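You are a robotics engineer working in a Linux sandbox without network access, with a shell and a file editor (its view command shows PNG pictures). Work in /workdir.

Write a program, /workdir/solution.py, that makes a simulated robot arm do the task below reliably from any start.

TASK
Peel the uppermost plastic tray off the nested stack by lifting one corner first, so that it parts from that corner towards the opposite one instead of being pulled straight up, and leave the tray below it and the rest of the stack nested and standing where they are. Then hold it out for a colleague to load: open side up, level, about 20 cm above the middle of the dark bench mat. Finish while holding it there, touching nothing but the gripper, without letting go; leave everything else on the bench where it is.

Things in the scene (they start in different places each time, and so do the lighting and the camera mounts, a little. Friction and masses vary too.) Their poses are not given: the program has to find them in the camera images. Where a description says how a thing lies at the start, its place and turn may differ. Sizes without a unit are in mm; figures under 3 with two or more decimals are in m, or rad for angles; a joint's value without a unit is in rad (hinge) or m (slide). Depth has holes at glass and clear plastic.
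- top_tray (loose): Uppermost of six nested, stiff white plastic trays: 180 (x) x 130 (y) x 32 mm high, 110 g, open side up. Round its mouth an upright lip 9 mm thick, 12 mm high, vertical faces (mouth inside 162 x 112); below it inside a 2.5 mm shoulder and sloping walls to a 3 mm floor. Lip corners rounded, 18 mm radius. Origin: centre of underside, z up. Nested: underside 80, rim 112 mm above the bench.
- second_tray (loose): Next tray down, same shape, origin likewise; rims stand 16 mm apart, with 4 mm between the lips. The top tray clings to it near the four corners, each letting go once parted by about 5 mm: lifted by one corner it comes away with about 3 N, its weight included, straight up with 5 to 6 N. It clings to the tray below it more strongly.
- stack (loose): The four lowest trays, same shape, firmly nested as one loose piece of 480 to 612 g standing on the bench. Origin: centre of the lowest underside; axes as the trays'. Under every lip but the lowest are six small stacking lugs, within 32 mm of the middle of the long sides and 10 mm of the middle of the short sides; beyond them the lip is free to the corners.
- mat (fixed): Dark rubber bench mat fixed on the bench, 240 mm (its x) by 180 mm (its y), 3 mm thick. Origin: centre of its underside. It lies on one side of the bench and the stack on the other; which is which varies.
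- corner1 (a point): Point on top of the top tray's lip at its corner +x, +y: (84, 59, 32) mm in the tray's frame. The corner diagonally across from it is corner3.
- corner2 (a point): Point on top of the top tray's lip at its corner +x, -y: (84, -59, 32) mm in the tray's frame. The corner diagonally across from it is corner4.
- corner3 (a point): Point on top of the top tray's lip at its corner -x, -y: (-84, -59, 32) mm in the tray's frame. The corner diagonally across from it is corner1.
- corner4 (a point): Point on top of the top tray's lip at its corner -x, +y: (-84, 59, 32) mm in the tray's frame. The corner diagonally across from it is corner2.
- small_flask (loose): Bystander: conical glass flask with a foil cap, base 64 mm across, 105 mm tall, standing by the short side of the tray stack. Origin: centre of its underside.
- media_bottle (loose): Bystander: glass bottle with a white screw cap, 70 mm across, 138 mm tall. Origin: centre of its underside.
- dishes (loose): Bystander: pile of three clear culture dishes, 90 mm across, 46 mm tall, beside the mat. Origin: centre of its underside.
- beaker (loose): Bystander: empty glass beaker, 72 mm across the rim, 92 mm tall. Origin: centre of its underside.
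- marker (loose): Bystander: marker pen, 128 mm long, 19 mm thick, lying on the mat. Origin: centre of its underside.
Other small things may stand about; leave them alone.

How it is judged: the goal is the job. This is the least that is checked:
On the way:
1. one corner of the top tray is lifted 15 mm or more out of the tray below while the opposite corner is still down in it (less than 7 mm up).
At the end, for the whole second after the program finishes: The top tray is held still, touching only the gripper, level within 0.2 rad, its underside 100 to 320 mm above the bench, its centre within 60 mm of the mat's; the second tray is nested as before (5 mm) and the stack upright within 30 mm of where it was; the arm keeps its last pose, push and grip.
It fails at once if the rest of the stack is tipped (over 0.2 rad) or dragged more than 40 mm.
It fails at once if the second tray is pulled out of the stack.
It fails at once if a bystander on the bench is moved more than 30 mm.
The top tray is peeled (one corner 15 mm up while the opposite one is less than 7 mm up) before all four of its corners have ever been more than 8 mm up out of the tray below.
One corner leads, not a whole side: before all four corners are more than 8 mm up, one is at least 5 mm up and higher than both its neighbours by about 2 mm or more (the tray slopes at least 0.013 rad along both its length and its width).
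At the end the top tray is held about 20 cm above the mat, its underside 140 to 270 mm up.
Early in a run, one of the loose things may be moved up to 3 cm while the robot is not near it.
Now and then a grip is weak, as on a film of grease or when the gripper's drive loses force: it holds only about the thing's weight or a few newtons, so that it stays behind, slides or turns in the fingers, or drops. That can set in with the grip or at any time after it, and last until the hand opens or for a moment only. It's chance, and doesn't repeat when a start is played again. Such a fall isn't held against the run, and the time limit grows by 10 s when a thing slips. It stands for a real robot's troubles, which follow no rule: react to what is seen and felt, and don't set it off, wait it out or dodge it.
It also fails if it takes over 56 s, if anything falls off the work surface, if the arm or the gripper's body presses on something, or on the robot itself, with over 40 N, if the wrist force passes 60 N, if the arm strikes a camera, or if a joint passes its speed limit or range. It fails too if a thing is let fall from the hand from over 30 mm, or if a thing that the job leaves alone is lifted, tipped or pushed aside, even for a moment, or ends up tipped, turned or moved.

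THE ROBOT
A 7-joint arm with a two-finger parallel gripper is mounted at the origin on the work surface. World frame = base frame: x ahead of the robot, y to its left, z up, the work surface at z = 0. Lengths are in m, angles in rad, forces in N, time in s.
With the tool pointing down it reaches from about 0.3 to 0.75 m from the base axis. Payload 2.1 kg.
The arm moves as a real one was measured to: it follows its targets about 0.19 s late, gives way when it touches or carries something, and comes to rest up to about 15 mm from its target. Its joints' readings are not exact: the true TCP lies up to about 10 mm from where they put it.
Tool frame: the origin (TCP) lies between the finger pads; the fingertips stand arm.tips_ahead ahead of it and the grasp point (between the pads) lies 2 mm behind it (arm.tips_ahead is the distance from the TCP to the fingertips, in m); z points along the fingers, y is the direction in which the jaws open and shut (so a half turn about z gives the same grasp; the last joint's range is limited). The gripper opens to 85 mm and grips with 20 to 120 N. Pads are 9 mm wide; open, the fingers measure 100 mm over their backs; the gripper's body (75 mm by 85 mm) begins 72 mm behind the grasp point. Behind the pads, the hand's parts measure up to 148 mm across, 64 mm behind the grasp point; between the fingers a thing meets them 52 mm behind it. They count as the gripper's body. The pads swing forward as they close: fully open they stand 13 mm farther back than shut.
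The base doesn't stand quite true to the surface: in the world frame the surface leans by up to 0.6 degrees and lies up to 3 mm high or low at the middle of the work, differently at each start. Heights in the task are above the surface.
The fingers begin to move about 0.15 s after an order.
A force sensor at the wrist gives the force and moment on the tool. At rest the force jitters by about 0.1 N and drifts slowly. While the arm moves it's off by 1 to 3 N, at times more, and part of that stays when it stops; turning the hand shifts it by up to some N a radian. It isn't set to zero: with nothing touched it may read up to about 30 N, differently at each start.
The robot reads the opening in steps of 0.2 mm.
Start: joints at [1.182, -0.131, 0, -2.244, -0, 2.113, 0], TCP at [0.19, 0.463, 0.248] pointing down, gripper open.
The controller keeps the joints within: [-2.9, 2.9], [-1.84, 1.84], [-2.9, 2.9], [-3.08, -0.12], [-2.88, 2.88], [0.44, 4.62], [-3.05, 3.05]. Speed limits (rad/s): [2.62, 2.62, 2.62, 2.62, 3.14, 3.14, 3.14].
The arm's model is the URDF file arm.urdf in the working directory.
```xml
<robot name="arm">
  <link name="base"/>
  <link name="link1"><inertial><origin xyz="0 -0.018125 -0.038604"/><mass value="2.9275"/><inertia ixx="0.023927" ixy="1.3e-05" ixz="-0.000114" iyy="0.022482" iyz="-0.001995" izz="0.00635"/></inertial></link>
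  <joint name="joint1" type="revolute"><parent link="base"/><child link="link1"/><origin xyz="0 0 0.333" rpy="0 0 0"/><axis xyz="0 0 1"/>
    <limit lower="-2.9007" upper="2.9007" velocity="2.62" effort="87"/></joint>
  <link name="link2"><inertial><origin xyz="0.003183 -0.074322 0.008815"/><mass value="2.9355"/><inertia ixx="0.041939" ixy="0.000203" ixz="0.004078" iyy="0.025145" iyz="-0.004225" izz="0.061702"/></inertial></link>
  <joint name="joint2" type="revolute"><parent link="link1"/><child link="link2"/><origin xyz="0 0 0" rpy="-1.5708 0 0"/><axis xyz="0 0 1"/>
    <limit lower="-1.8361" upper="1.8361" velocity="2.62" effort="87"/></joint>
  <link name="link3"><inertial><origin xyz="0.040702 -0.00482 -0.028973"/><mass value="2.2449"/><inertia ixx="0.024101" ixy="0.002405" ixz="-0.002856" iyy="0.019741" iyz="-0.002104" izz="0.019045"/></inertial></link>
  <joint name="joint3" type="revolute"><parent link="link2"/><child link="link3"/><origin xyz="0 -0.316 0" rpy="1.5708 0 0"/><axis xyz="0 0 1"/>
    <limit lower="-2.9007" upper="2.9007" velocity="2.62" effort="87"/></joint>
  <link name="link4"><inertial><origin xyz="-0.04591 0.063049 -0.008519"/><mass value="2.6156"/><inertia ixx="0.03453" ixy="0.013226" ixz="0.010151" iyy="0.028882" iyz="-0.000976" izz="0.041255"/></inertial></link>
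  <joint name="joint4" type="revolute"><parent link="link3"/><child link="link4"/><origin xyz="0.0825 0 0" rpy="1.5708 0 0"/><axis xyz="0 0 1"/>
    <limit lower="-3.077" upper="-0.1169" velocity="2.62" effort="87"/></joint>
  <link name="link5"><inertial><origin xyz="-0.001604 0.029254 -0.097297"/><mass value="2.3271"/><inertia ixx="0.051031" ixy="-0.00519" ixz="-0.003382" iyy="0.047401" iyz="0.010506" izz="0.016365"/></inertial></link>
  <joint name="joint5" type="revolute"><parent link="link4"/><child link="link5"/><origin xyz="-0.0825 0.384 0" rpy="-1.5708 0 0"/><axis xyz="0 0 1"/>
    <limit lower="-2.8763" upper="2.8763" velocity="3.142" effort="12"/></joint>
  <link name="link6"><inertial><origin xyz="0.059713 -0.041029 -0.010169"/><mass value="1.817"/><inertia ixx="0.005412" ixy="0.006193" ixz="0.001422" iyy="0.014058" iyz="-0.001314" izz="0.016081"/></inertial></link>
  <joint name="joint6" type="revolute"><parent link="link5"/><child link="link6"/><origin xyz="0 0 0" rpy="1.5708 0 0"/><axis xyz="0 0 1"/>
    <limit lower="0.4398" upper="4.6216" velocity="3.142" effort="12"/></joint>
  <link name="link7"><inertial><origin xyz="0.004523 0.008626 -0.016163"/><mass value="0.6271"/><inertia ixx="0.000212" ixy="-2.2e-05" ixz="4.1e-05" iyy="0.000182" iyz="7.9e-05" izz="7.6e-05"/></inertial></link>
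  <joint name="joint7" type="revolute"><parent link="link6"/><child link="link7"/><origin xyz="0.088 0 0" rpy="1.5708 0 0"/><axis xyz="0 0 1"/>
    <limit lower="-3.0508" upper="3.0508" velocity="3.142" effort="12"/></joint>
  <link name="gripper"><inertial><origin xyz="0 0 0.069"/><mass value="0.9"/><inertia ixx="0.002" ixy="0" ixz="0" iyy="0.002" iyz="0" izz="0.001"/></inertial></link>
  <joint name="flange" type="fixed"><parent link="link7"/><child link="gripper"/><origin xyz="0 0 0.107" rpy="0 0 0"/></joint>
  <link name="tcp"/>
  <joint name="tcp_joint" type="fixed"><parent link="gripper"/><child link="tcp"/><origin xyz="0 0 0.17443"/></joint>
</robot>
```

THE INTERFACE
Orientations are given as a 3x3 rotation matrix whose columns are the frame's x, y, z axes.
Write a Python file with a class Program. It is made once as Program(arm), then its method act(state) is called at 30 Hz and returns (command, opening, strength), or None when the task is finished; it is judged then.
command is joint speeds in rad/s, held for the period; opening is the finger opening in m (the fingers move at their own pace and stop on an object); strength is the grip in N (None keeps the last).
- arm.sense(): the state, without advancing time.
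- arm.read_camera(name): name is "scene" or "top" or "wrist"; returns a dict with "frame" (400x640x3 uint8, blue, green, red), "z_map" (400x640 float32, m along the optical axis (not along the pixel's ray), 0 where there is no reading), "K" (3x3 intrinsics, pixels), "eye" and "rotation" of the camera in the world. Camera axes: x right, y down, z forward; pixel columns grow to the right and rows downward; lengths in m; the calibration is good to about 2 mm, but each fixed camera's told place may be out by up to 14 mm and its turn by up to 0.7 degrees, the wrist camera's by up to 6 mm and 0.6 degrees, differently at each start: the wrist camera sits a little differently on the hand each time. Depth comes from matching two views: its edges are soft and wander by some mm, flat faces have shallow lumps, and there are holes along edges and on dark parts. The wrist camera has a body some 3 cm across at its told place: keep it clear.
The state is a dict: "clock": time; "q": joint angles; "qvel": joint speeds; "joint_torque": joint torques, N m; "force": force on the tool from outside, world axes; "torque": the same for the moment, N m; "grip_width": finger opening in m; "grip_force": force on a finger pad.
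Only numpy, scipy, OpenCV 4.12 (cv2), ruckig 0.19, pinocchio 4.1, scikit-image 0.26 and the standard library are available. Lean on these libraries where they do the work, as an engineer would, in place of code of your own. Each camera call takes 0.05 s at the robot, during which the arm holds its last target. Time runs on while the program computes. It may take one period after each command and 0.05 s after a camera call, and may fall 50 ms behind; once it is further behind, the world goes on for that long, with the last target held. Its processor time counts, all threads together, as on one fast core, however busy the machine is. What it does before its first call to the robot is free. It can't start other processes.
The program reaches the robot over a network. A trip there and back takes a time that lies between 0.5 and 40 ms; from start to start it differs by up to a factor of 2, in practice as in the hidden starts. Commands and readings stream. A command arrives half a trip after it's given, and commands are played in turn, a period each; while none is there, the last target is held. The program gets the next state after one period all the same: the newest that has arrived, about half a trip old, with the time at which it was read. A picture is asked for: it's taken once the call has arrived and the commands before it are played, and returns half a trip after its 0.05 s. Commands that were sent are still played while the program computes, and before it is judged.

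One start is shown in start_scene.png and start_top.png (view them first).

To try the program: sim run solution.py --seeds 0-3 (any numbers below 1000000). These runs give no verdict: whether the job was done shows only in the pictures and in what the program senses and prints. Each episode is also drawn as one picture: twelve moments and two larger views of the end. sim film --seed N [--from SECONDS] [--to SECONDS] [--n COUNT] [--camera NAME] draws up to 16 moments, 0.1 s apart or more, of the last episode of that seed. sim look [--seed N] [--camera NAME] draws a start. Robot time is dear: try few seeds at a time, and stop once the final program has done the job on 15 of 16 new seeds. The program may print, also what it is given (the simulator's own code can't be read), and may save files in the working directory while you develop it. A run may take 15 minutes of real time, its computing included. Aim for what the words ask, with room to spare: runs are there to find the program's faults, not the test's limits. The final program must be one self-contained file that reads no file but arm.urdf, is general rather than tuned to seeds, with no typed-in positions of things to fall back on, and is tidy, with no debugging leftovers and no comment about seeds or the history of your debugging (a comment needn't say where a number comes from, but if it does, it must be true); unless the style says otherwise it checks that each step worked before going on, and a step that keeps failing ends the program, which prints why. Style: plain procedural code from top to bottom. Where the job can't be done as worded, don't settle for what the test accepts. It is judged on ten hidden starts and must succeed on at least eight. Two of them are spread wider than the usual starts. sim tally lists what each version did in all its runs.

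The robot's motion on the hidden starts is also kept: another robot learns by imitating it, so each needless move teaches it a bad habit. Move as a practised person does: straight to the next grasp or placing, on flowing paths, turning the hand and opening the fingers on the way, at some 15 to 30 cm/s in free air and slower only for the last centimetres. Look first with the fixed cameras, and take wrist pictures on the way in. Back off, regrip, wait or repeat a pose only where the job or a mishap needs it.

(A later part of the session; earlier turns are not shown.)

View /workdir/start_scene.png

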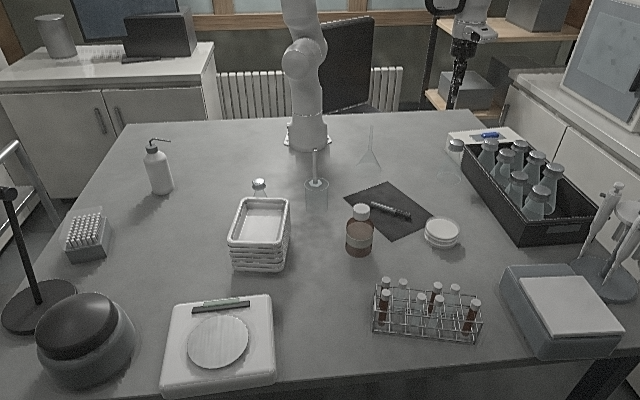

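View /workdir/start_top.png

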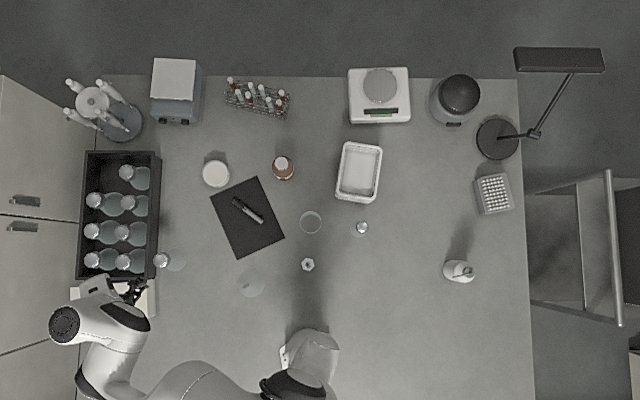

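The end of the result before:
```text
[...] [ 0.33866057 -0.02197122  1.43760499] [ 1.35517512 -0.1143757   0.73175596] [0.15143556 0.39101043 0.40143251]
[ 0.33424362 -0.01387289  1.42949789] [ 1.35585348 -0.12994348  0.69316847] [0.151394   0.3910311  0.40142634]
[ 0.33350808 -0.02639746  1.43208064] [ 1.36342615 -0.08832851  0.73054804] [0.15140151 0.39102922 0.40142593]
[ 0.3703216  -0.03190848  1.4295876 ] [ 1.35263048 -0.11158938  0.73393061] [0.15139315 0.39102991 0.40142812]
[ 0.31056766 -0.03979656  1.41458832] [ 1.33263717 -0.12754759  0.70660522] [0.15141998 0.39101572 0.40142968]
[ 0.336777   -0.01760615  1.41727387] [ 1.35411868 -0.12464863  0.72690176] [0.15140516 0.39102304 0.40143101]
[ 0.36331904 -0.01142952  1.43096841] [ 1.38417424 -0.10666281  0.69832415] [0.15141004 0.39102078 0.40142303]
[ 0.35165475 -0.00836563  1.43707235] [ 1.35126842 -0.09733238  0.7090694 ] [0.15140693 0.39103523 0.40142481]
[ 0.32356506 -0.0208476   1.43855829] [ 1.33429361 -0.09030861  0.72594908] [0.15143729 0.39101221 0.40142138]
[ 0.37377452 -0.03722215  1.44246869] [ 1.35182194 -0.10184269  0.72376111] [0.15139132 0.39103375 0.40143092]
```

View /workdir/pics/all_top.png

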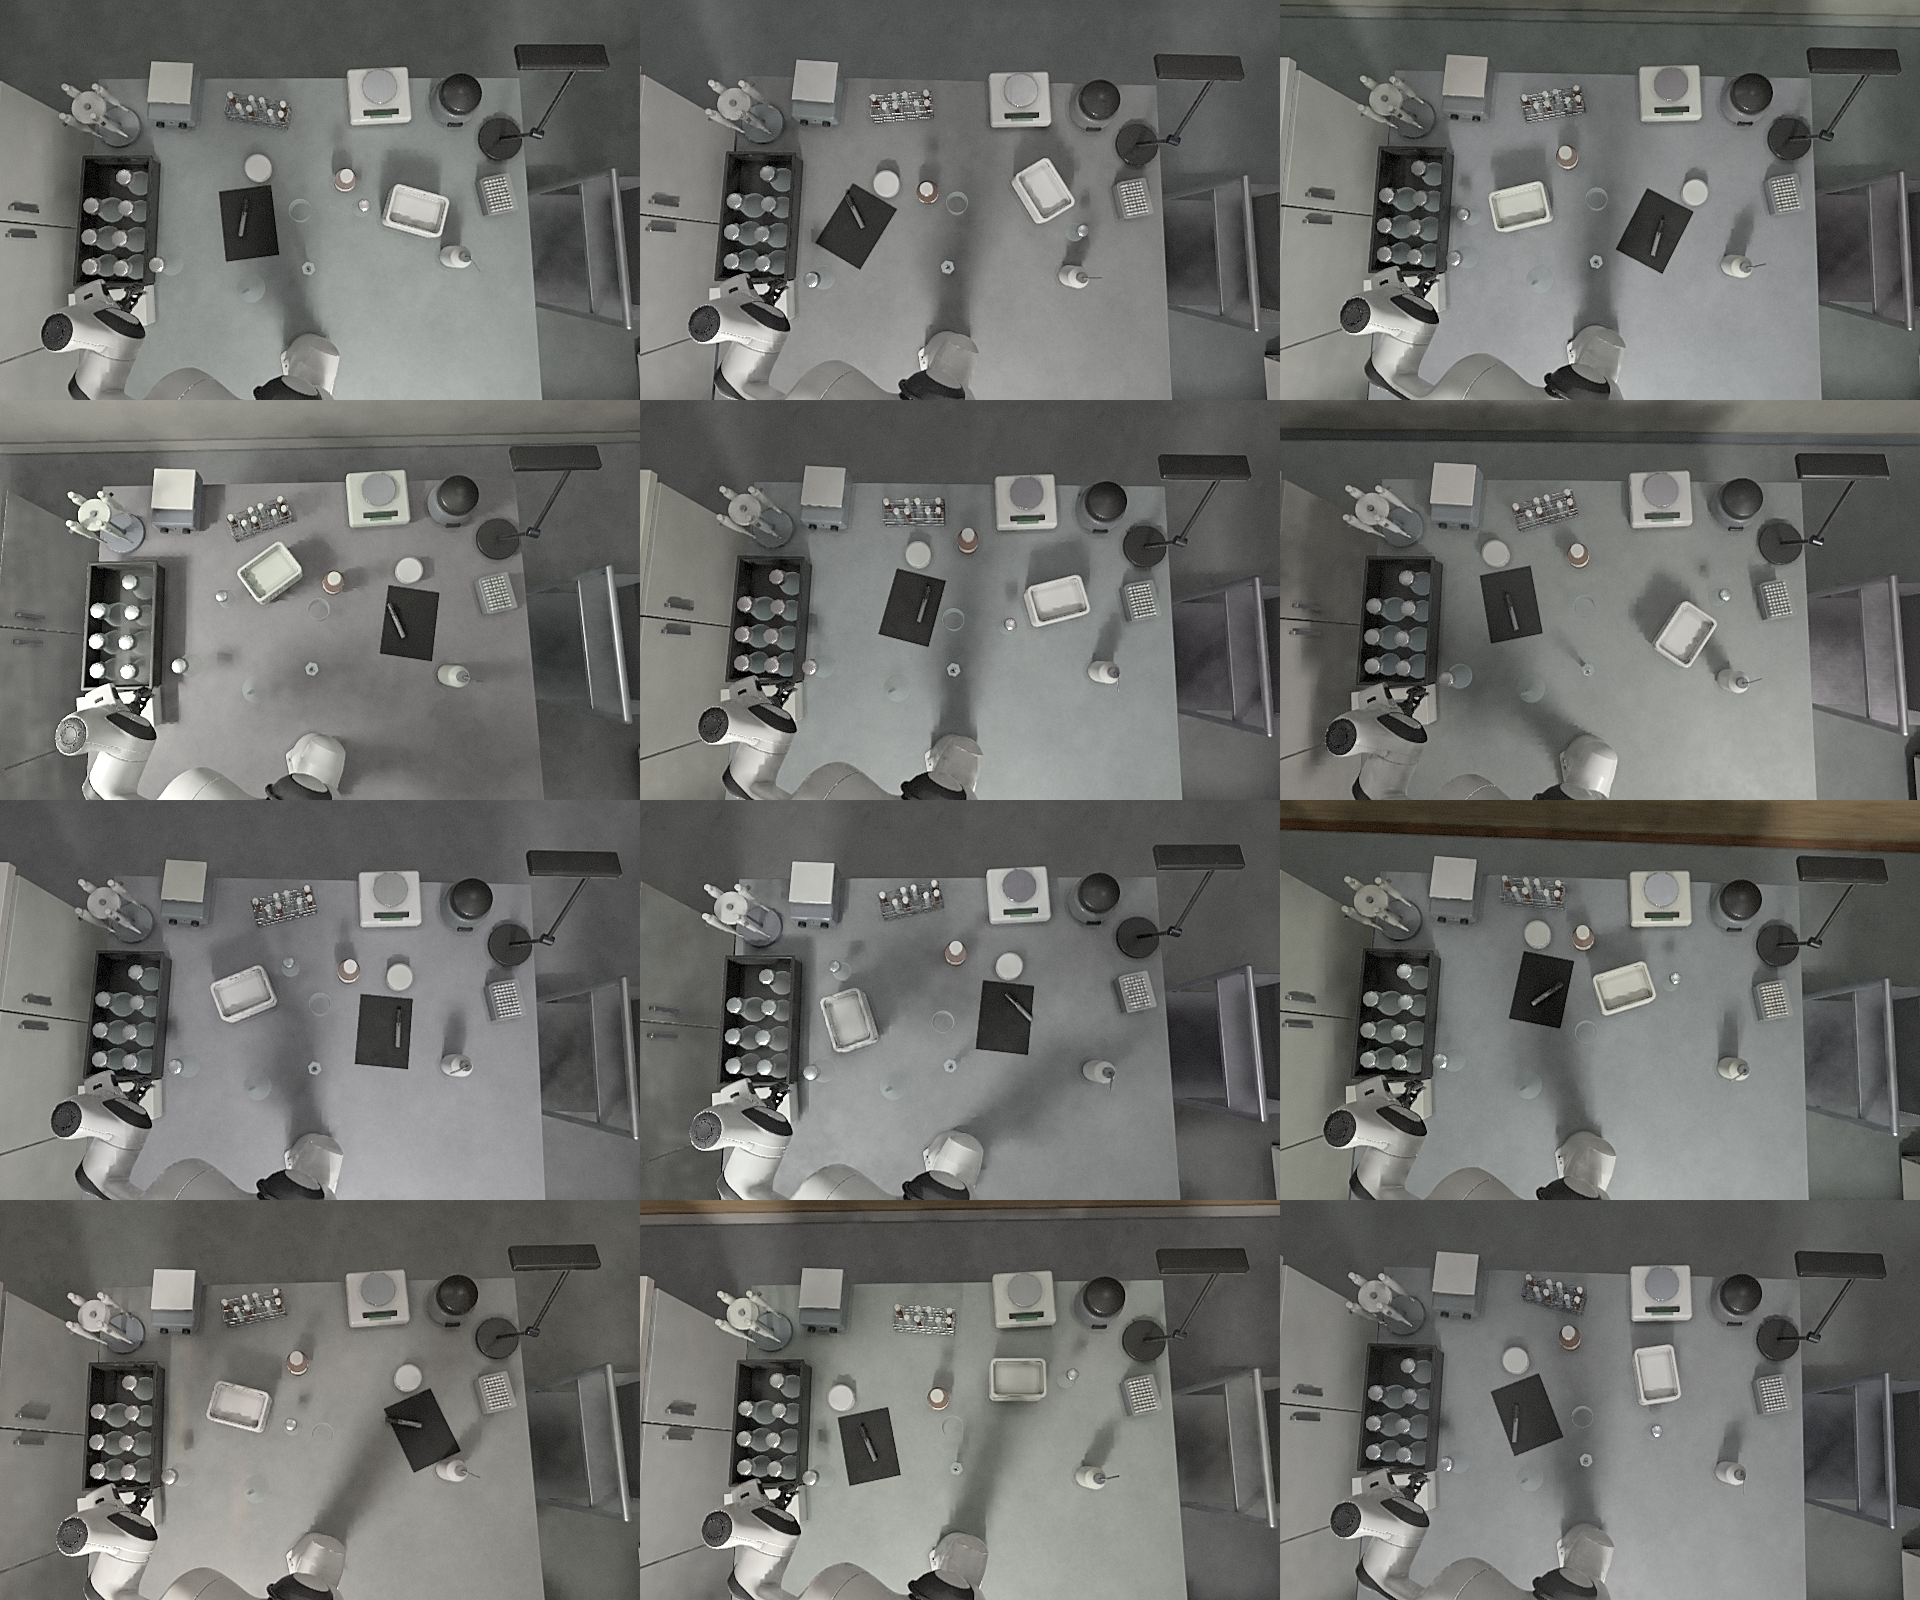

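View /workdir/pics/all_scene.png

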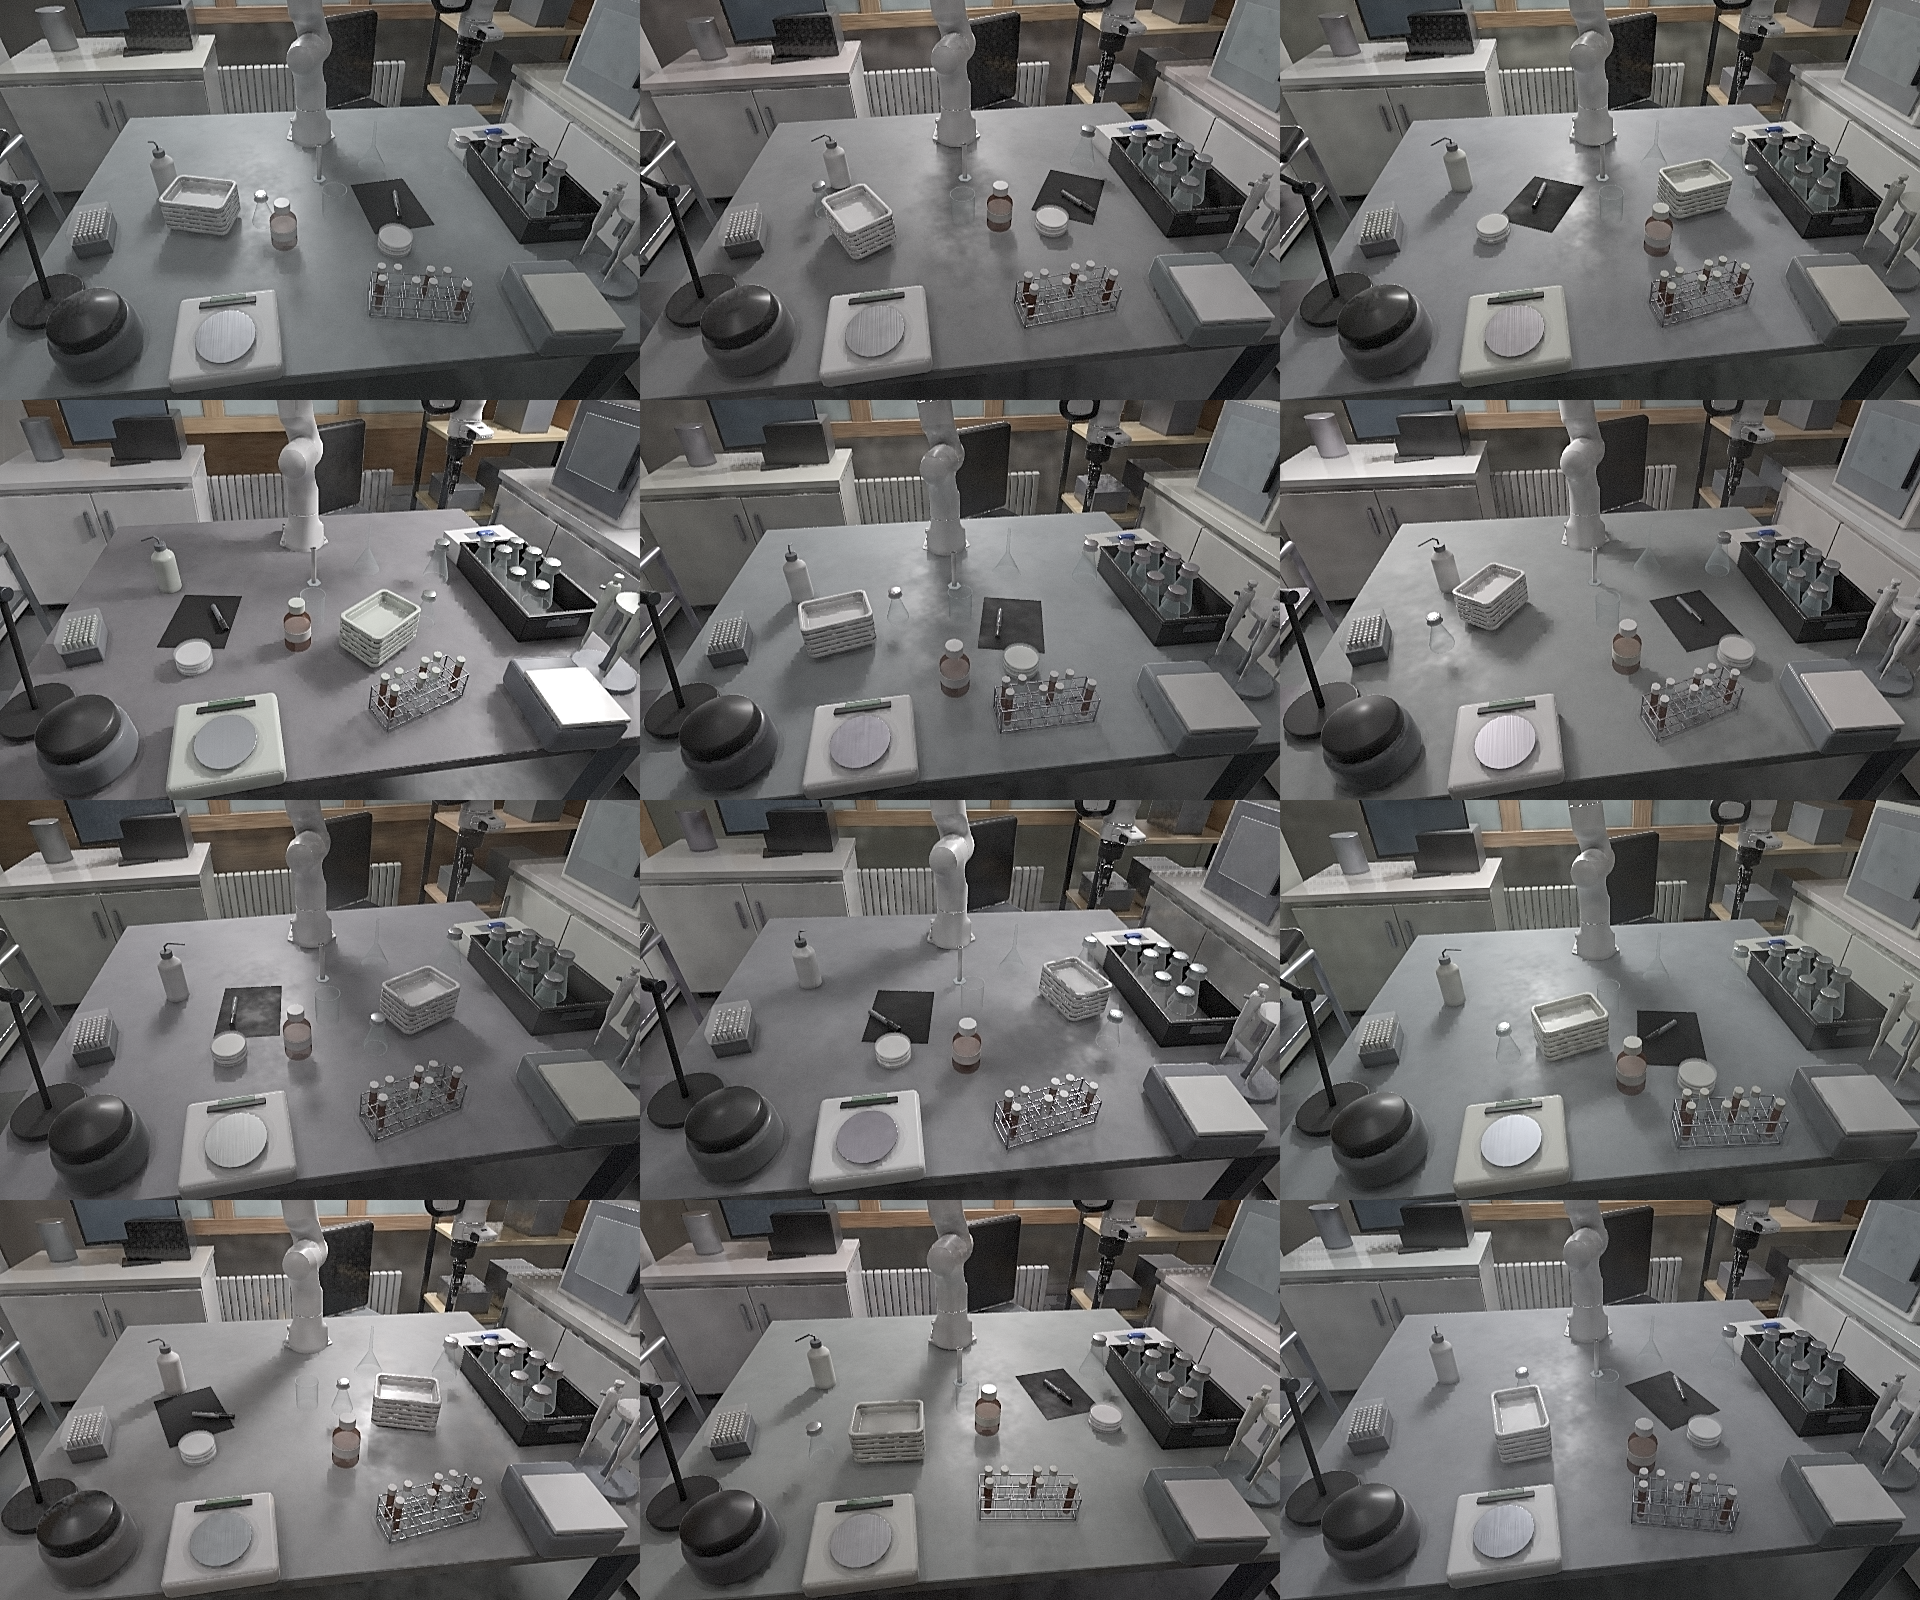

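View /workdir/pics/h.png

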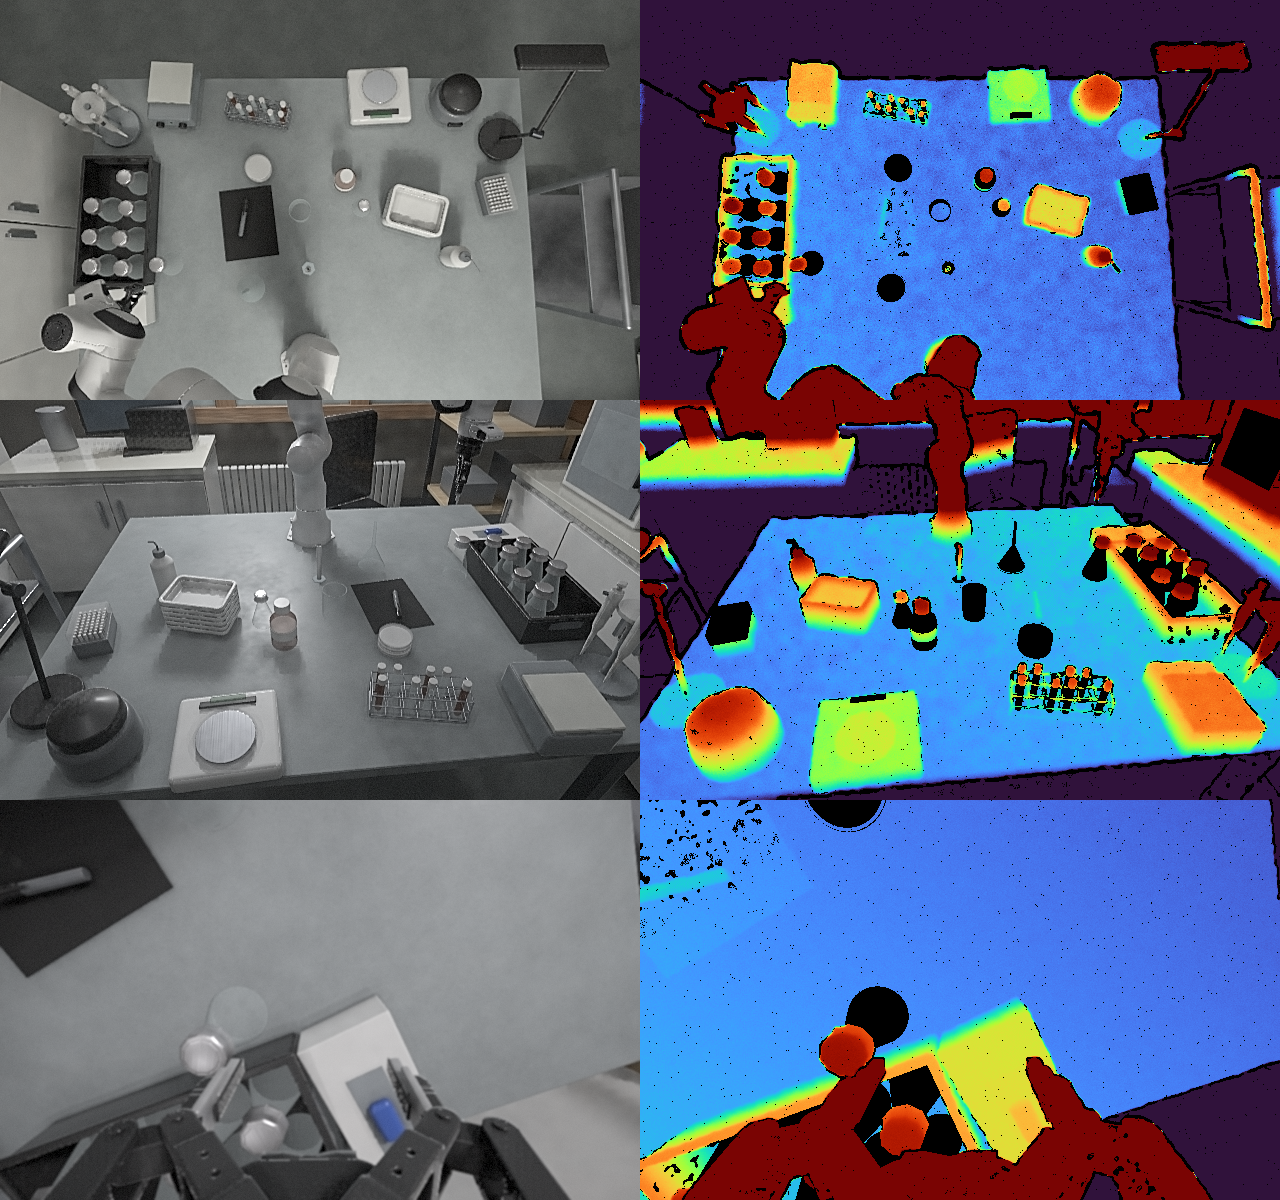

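```bash
cd /workdir; cat > dev/v2.py <<'E'
import pickle,glob,cv2,numpy as np, pinocchio as pin
D=[pickle.load(open(f,'rb')) for f in sorted(glob.glob('data/s_*.pkl'))]
def cloud(c):
    z=c['z_map'];v,u=np.mgrid[:400,:640];K=c['K']
    return np.stack([(u-K[0,2])/K[0,0]*z,(v-K[1,2])/K[1,1]*z,z],-1)@c['rotation'].T+c['eye']
m=pin.buildModelFromUrdf('arm.urdf');dd=m.createData()
out=[]
for d in D:
    pin.framesForwardKinematics(m,dd,d['st']['q']);T=dd.oMf[m.getFrameId('tcp')]
    c=d['wrist']
    print(T.rotation.T@(c['eye']-T.translation), c['K'][[0,0,1],[0,2,2]])
    P=(cloud(c)-T.translation)@T.rotation
    h=cv2.applyColorMap(np.clip((P[...,0]+.02)/.04*255,0,255).astype(np.uint8),cv2.COLORMAP_TURBO);h[(c['z_map']==0)|(P[...,2]>.04)]=0
    out.append(cv2.resize(np.hstack([c['frame'][230:370,160:480],h[230:370,160:480]]),None,fx=3,fy=3,interpolation=cv2.INTER_NEAREST))
print(T,T.rotation.T@c['rotation'])
cv2.imwrite('pics/a.png',np.vstack(out[:4]))
out=[]
for d in D[:4]:
    c=d['top'];P=cloud(c)
    h=cv2.applyColorMap(np.clip((P[...,2]+.0)/.2*255,0,255).astype(np.uint8),cv2.COLORMAP_TURBO);h[c['z_map']==0]=0
    out.append(cv2.resize(np.hstack([c['frame'][130:310,170:490],h[130:310,170:490]]),None,fx=3,fy=3,interpolation=cv2.INTER_NEAREST))
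cv2.imwrite('pics/b.png',np.vstack(out[:3]))
for d in D:
    r=[]
    for n in ('top','scene'):
        P=cloud(d[n]);ok=d[n]['z_map']>0
        for (a,b,c_,e) in[(.2,.45,-.6,-.35),(.2,.35,-.1,.1),(.15,.35,.1,.3)]:
            k=ok&(P[...,0]>a)&(P[...,0]<b)&(P[...,1]>c_)&(P[...,1]<e)&(P[...,2]<.3); r.append(P[k][:,2].max())
    print(np.round(r,3))
E
python3 dev/v2.py
```

View /workdir/pics/a.png

View /workdir/pics/b.png

```text
[-0.08107368 -0.00814268 -0.15334493] [290.89513685 324.19621006 203.18925793]
[-0.08107616 -0.00812889 -0.15333906] [290.89513685 324.19621006 203.18925793]
[-0.08107661 -0.00813925 -0.15334356] [290.89513685 324.19621006 203.18925793]
[-0.08107453 -0.00813684 -0.15334322] [290.89513685 324.19621006 203.18925793]
[-0.08107429 -0.00813576 -0.1533416 ] [290.89513685 324.19621006 203.18925793]
[-0.08107563 -0.00813923 -0.15334202] [290.89513685 324.19621006 203.18925793]
[-0.08107544 -0.00813231 -0.15334121] [290.89513685 324.19621006 203.18925793]
[-0.08107427 -0.00813465 -0.15334165] [290.89513685 324.19621006 203.18925793]
[-0.08107891 -0.00813136 -0.15333714] [290.89513685 324.19621006 203.18925793]
[-0.08106772 -0.00813018 -0.15333887] [290.89513685 324.19621006 203.18925793]
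[-0.08107451 -0.00812553 -0.15333853] [290.89513685 324.19621006 203.18925793]
[-0.08107274 -0.00813994 -0.15334496] [290.89513685 324.19621006 203.18925793]
  R =
    0.379082     0.925363 -0.000201311
    0.925363    -0.379082 -0.000464853
-0.000506472 -1.00681e-05           -1
  p = 0.189626 0.462898 0.248045
 [[-1.26456647e-03  9.58542232e-01  2.84947696e-01]
 [-9.99999189e-01 -1.16875451e-03 -5.06285494e-04]
 [-1.52262122e-04 -2.84948106e-01  9.58542933e-01]]
[0.183 0.101 0.021 0.176 0.144 0.035]
[0.18  0.115 0.025 0.146 0.117 0.018]
[0.171 0.105 0.007 0.15  0.114 0.075]
[0.164 0.096 0.01  0.154 0.116 0.001]
[0.166 0.099 0.006 0.175 0.138 0.022]
[0.188 0.126 0.02  0.161 0.128 0.012]
[0.175 0.104 0.011 0.159 0.126 0.048]
[0.161 0.065 0.009 0.165 0.129 0.11 ]
[ 0.184  0.017  0.017  0.156  0.014 -0.003]
[0.175 0.014 0.014 0.155 0.026 0.031]
[0.173 0.103 0.019 0.158 0.119 0.019]
[0.176 0.119 0.027 0.157 0.125 0.019]
```

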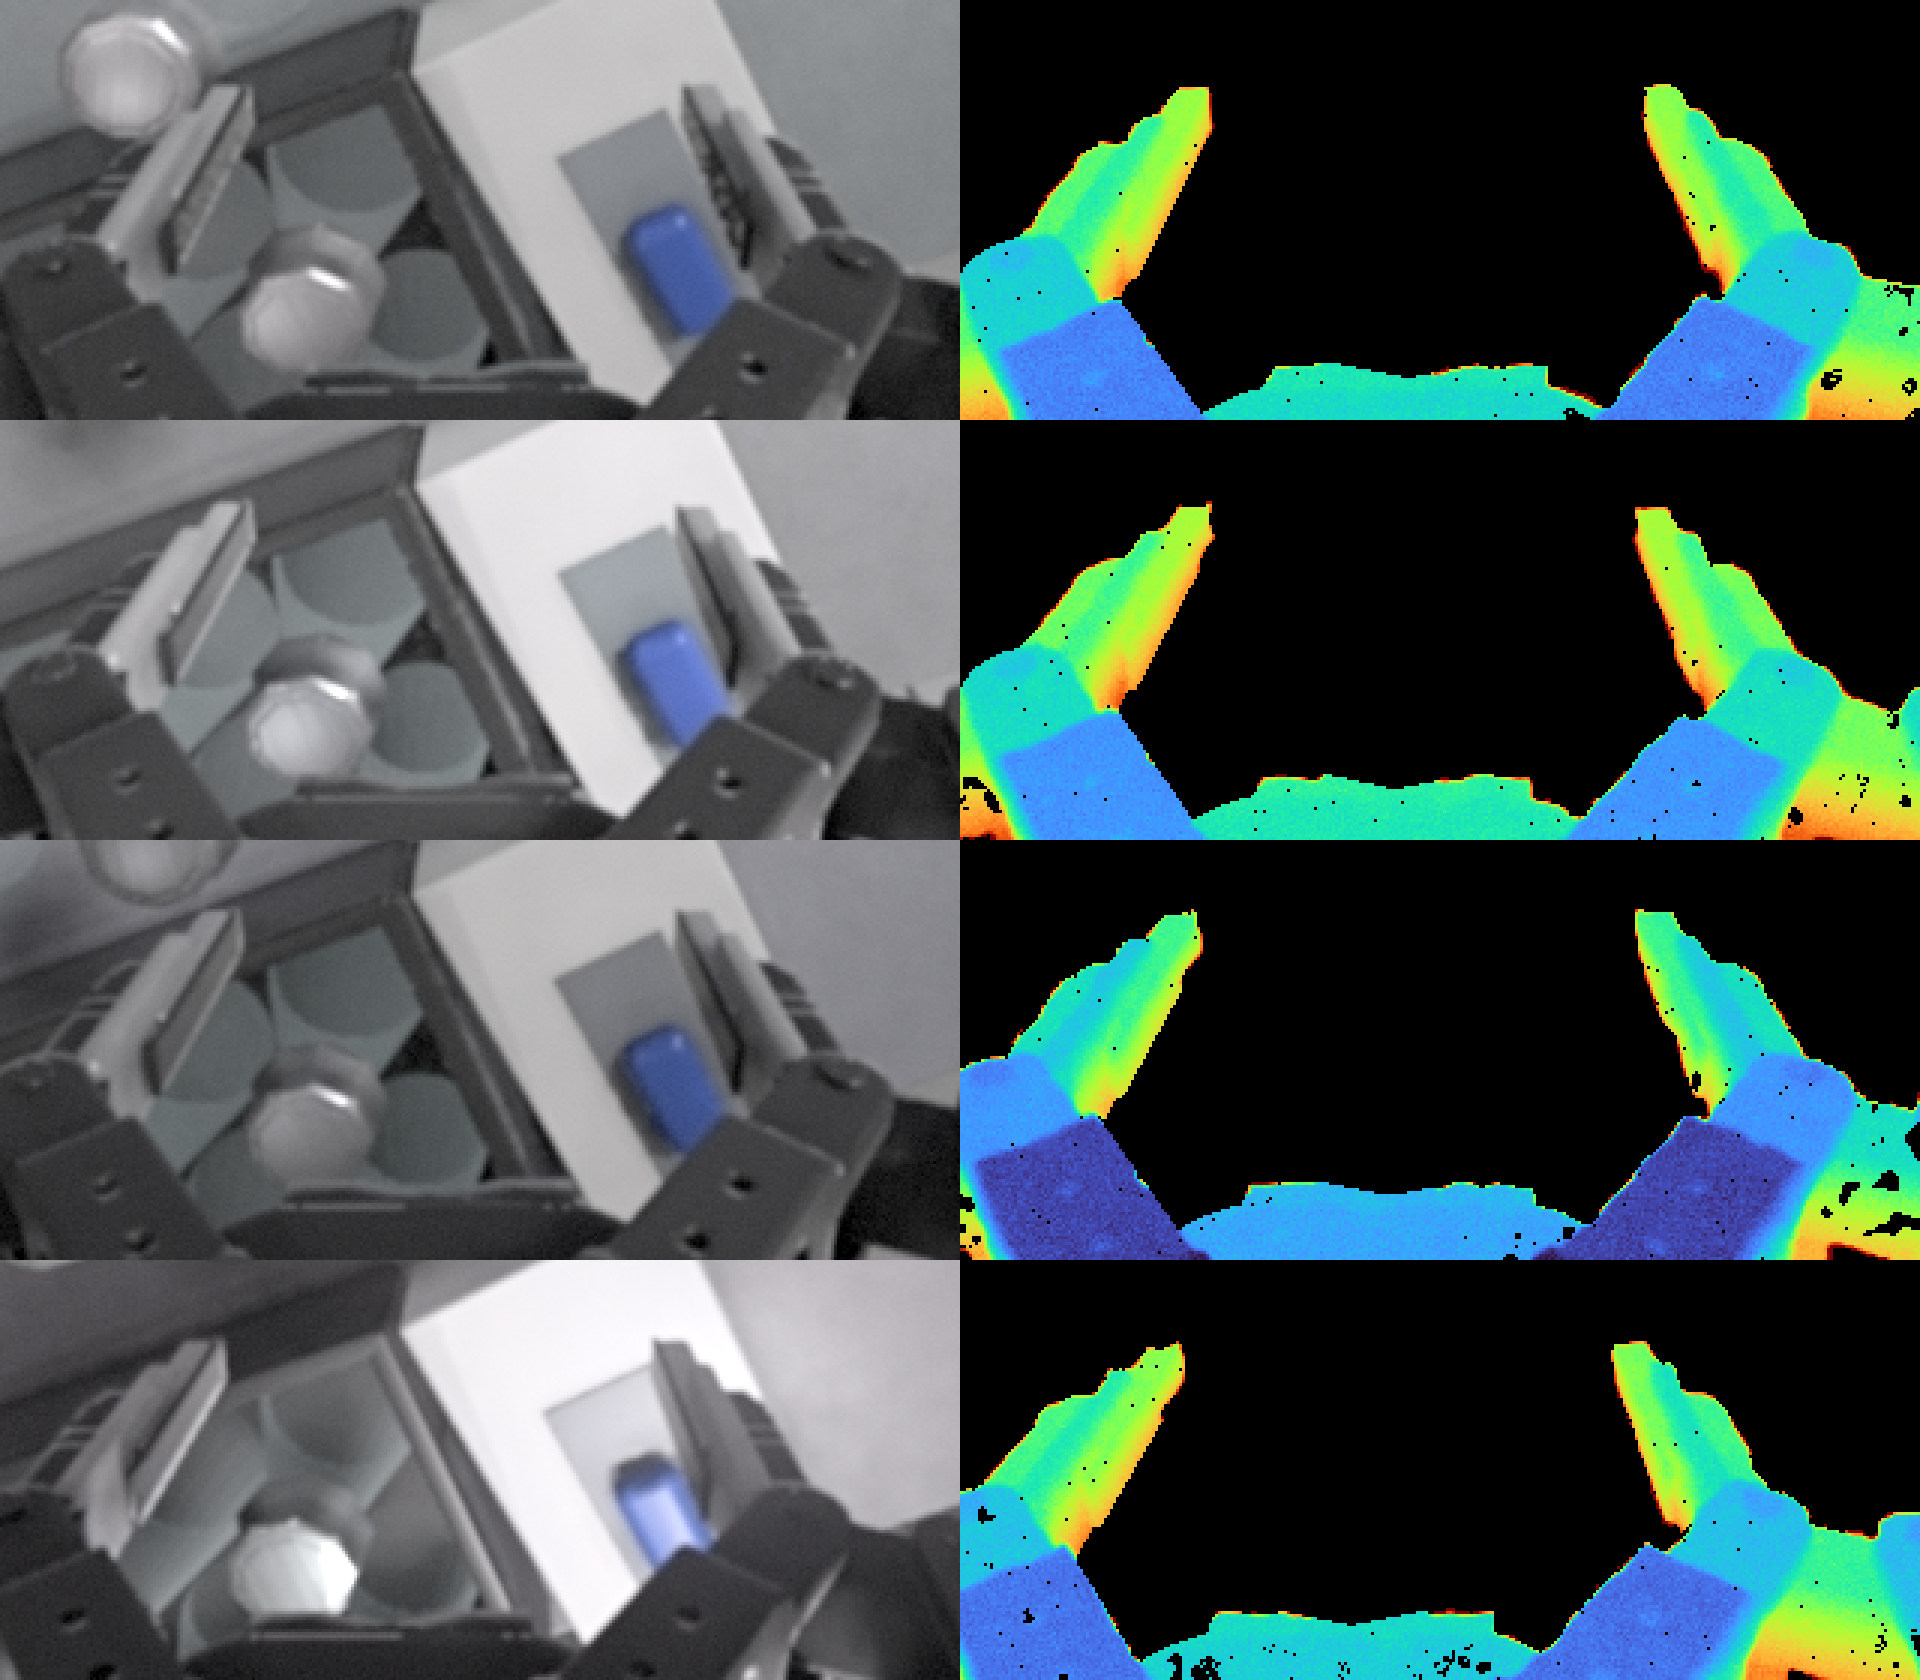

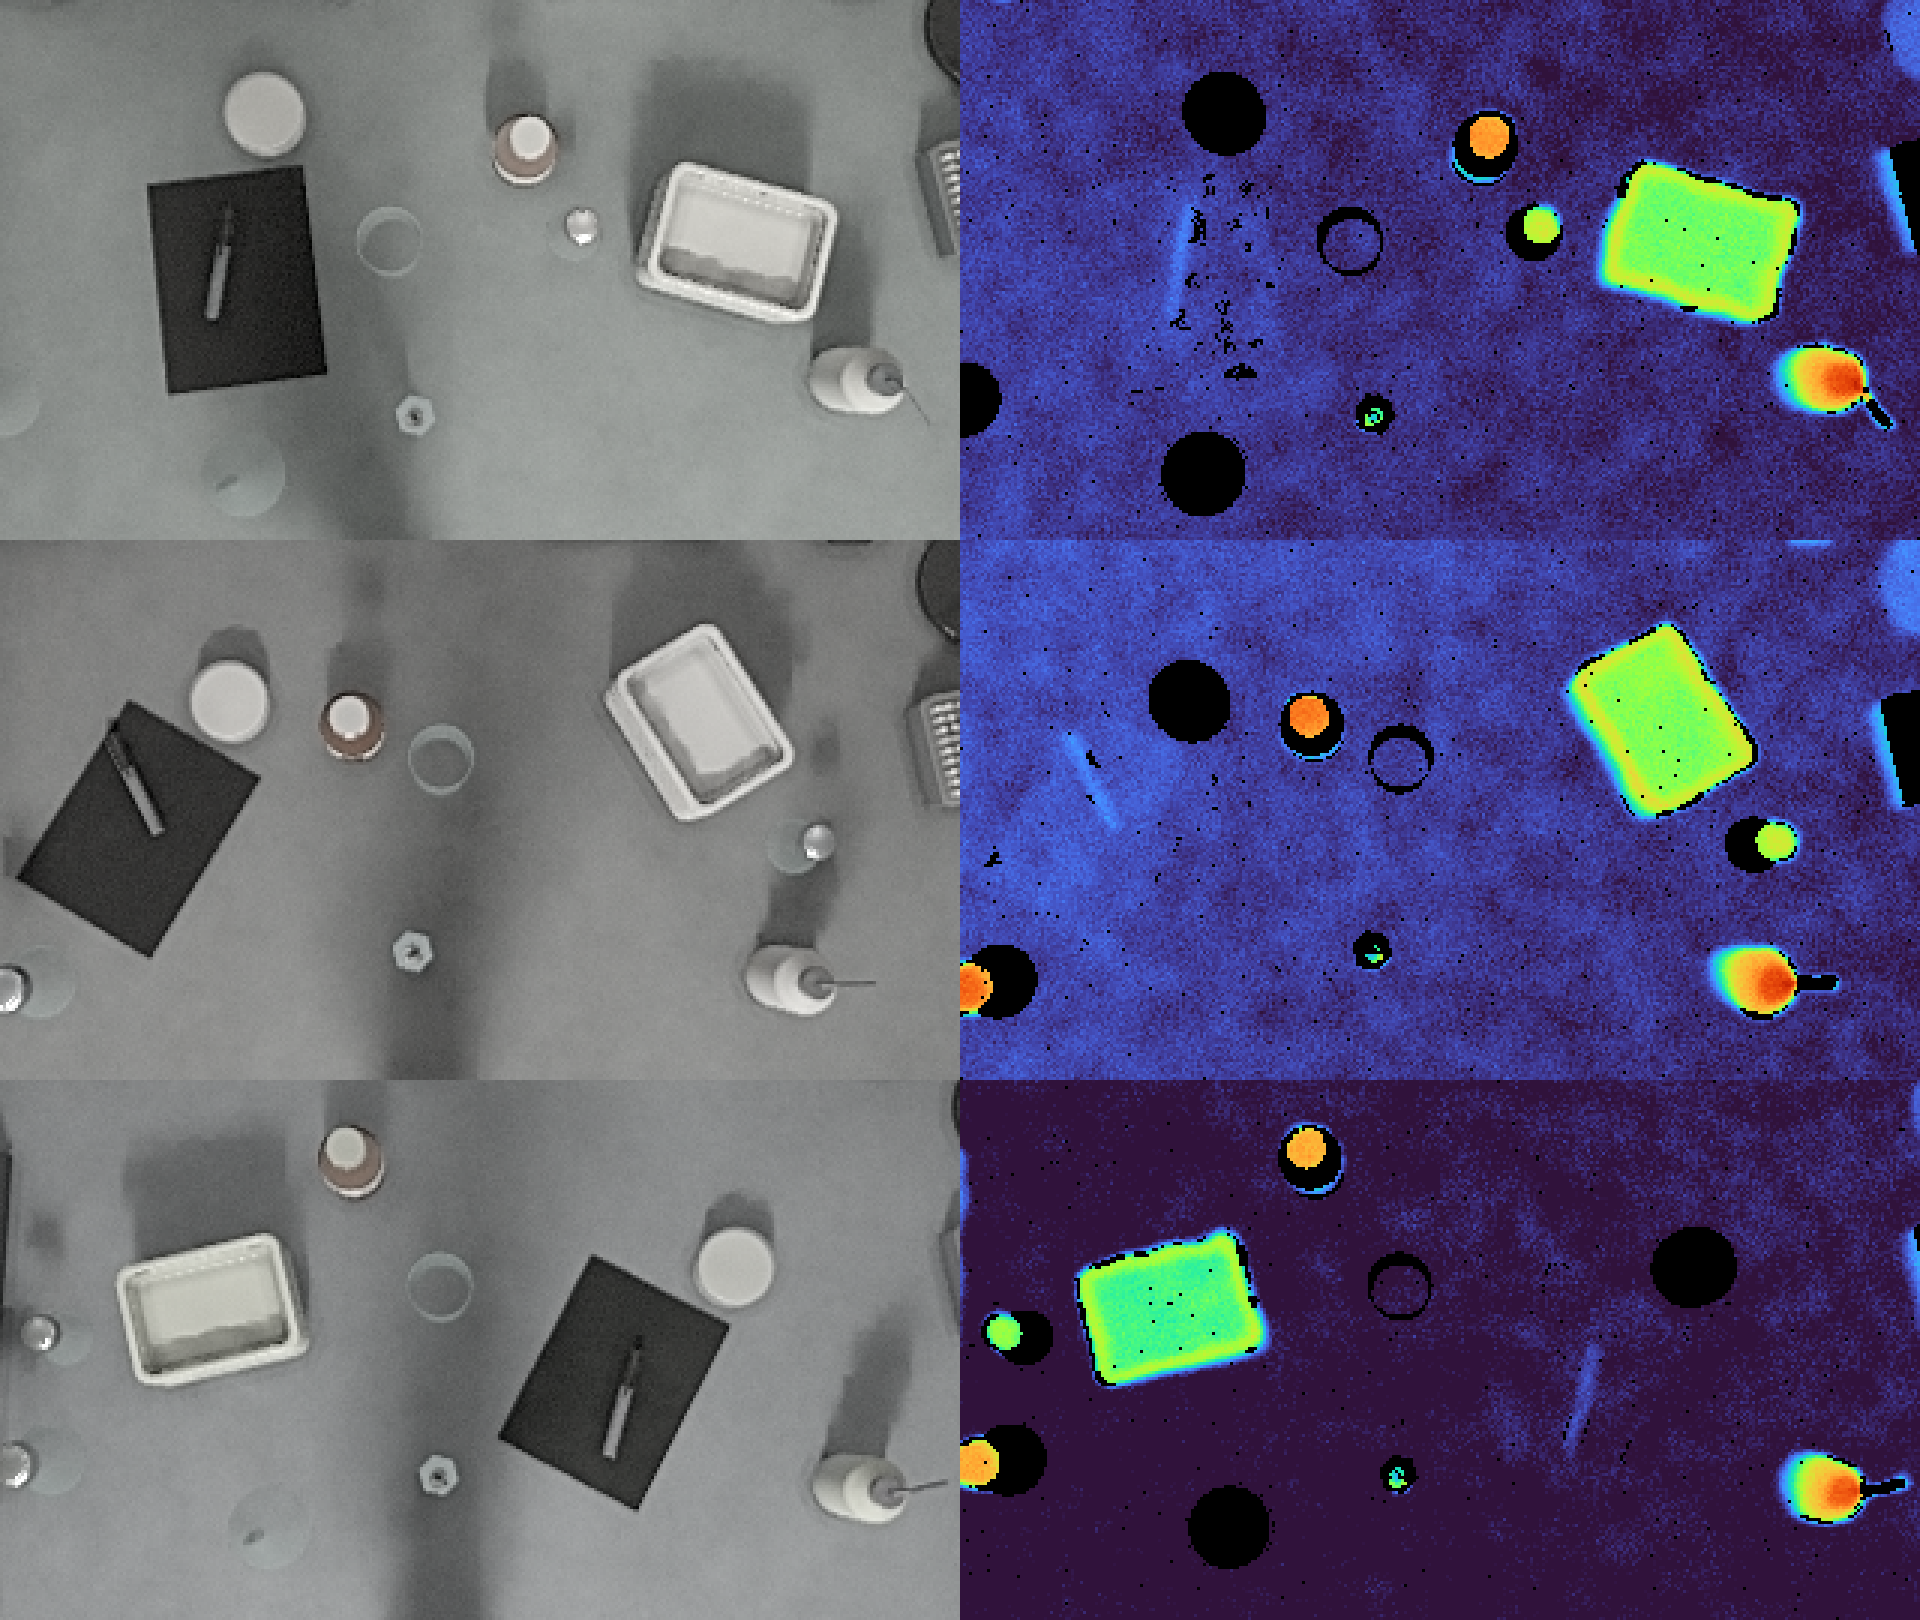

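```bash
cd /workdir; cat > dev/base.py <<'E'
import cv2
import numpy as np
import pinocchio as pin
cv2.setNumThreads(1)
DT = 1 / 30
MODEL = pin.buildModelFromUrdf("arm.urdf")
DATA = MODEL.createData()
TCP = MODEL.getFrameId("tcp")
CELL=0.005
MAP_ORIGIN=np.array([0.1,-0.7]); MAP_SHAPE=(160,280)
def fk(q):
    pin.framesForwardKinematics(MODEL, DATA, q)
    return DATA.oMf[TCP].copy()
def rot(v): return pin.exp3(np.asarray(v,float))
def cloud(shot, step=1):
    z = shot["z_map"][::step, ::step]
    K = shot["K"]
    v, u = np.nonzero(z)
    d = z[v, u]
    local = np.column_stack([(u * step - K[0, 2]) / K[0, 0] * d, (v * step - K[1, 2]) / K[1, 1] * d, d])
    return local @ shot["rotation"].T + shot["eye"]
def bench_plane(p):
    p = p[(p[:,0]>.2)&(p[:,0]<.8)&(abs(p[:,1])<.5)&(abs(p[:,2])<.05)][::7]
    A=np.column_stack([p[:,:2],np.ones(len(p))])
    c=np.array([0,0,np.median(p[:,2])])
    for tol in (.02,.01,.006):
        k=abs(A@c-p[:,2])<tol
        c=np.linalg.lstsq(A[k],p[k,2],rcond=None)[0]
    return c
def height_map(p,c):
    h=p[:,2]-p[:,:2]@c[:2]-c[2]
    ij=np.round((p[:,:2]-MAP_ORIGIN)/CELL).astype(int)
    k=(ij>=0).all(1)&(ij<MAP_SHAPE).all(1)&(h<.23)
    H=np.zeros(MAP_SHAPE,np.float32)
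    np.maximum.at(H,(ij[k,0],ij[k,1]),h[k].astype(np.float32))
    return H
def outline(xy):
    a=abs(xy)-[.072,.047]
    return np.linalg.norm(np.maximum(a,0),axis=-1)+np.minimum(a.max(-1),0)-.018
def find_stack(H):
    M=((H>.065)&(H<.125)).astype(np.float32)
    g=np.moveaxis(np.mgrid[-27:28,-27:28],0,-1)*CELL
    best=(-1,)
    for yaw in np.arange(0,np.pi,np.pi/36):
        d=outline(g@rot([0,0,yaw])[:2,:2])
        a=d<0;b=(d>.004)&(d<.025)
        s=cv2.filter2D(M,-1,(a/a.sum()-b/b.sum()).astype(np.float32),borderType=cv2.BORDER_REPLICATE)
        ij=np.unravel_index(s.argmax(),s.shape)
        if s[ij]>best[0]: best=(s[ij],MAP_ORIGIN+np.array(ij)*CELL,yaw)
    return best
E
cat dev/base.py > dev/probe.py; cat >> dev/probe.py <<'E'
import pickle,time
def ik(T,q):
    for _ in range(5):
        F=fk(q);e=np.r_[T.translation-F.translation,pin.log3(T.rotation@F.rotation.T)]
        J=pin.computeFrameJacobian(MODEL,DATA,q,TCP,pin.LOCAL_WORLD_ALIGNED)
        J=np.vstack([J,np.eye(7)[2]]);q=q+np.linalg.solve(J,np.r_[e,-q[2]])
    return q
def run(arm,S):
    top=arm.read_camera('top');w0=arm.read_camera('wrist');shots=[(w0,S['s'])];log=[]
    p=cloud(top);c=bench_plane(p);sc,xy,yaw=find_stack(height_map(p,c));print(sc,xy,yaw)
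    q=S['s']['q'].copy()
    R=rot([0,0,yaw]);best=None
    for sx in(1,-1):
      for sy in(1,-1):
        for f in(1,-1):
            n=R@np.array([sx,sy,0])/2**.5;P=np.r_[xy,.112]+R@[sx*.072,sy*.047,0]+n*.0135
            y=n*f;Rg=np.column_stack([np.cross(y,[0,0,-1]),y,[0,0,-1]])
            cost=-Rg[:2,0]@P[:2]/np.linalg.norm(P[:2])+abs(P[1])*.3
            if best is None or cost<best[0]:best=(cost,P,Rg)
    _,P,Rg=best
    for h,T in((.17,3),(.11,.8),(.07,.8),(.045,.8)):
        G=pin.SE3(Rg,P+[0,0,h]);g=q.copy()
        if T==3: g[0]=np.arctan2(P[1],P[0])
        g=ik(G,ik(G,g));q0=q.copy();n=int(T/DT)
        for i in range(1,n+25):
            s=min(i/n,1);s=s**3*(10-15*s+6*s*s);qn=q0+(g-q0)*s
            yield (qn-q)/DT,.035,120
            q=qn;log.append((q,S['s']))
            if T==3 and i==int(n*.8): shots.append((arm.read_camera('wrist'),S['s'],arm.sense()))
        shots.append((arm.read_camera('wrist'),S['s']))
        print(np.round((fk(S['s']['q']).translation-G.translation)*1000,1),np.round(S['s']['q']-q,4),S['s']['grip_width'])
    pickle.dump((shots,log,xy,yaw),open('/workdir/data/p_%d.pkl'%int(xy[0]*1000),'wb'))
class Program:
    def __init__(s,arm): s.S={};s.g=run(arm,s.S)
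    def act(s,st): s.S['s']=st;return next(s.g,None)
E
cat > dev/t1.py <<'E'
exec(open('dev/base.py').read())
import pickle,glob,time
for f in sorted(glob.glob('data/s_*.pkl')):
    d=pickle.load(open(f,'rb'));t=time.time();p=cloud(d['top']);c=bench_plane(p);print(c.round(4),find_stack(height_map(p,c)),time.time()-t)
E
python3 dev/t1.py
```

```text
[-0.0053  0.0087  0.0107] (np.float32(0.9388317), array([ 0.47, -0.34]), np.float64(1.3089969389957472)) 0.13769865036010742
[0.0055 0.0096 0.0098] (np.float32(0.9408508), array([ 0.55 , -0.305]), np.float64(0.5235987755982988)) 0.12625694274902344
[ 0.0074 -0.0061 -0.0046] (np.float32(0.94233024), array([0.46 , 0.245]), np.float64(1.832595714594046)) 0.12435317039489746
[-0.0115  0.0081 -0.0007] (np.float32(0.9471831), array([0.595, 0.155]), np.float64(2.1816615649929116)) 0.12030982971191406
[-0.011 -0.001 -0.001] (np.float32(0.9314565), array([ 0.5 , -0.33]), np.float64(1.832595714594046)) 0.11947512626647949
[-0.0058 -0.006   0.0123] (np.float32(0.9490791), array([ 0.405, -0.31 ]), np.float64(2.5307274153917776)) 0.11906623840332031
[ 0.0118  0.0063 -0.0043] (np.float32(0.9174119), array([0.515, 0.24 ]), np.float64(2.007128639793479)) 0.12022686004638672
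[-0.0006  0.009  -0.0052] (np.float32(0.9397063), array([0.44, 0.33]), np.float64(0.2617993877991494)) 0.11936545372009277
[-0.0033 -0.0011  0.006 ] (np.float32(0.9560629), array([ 0.545, -0.125]), np.float64(1.9198621771937625)) 0.12105011940002441
[-0.0064 -0.0058  0.0038] (np.float32(0.9389175), array([0.51, 0.24]), np.float64(1.2217304763960306)) 0.11902141571044922
[-0.004  -0.0037 -0.0023] (np.float32(0.95020705), array([ 0.56 , -0.205]), np.float64(1.5707963267948966)) 0.12089967727661133
[-0.0106  0.0136  0.0101] (np.float32(0.93903947), array([ 0.57, -0.22]), np.float64(0.17453292519943295)) 0.12112832069396973
```

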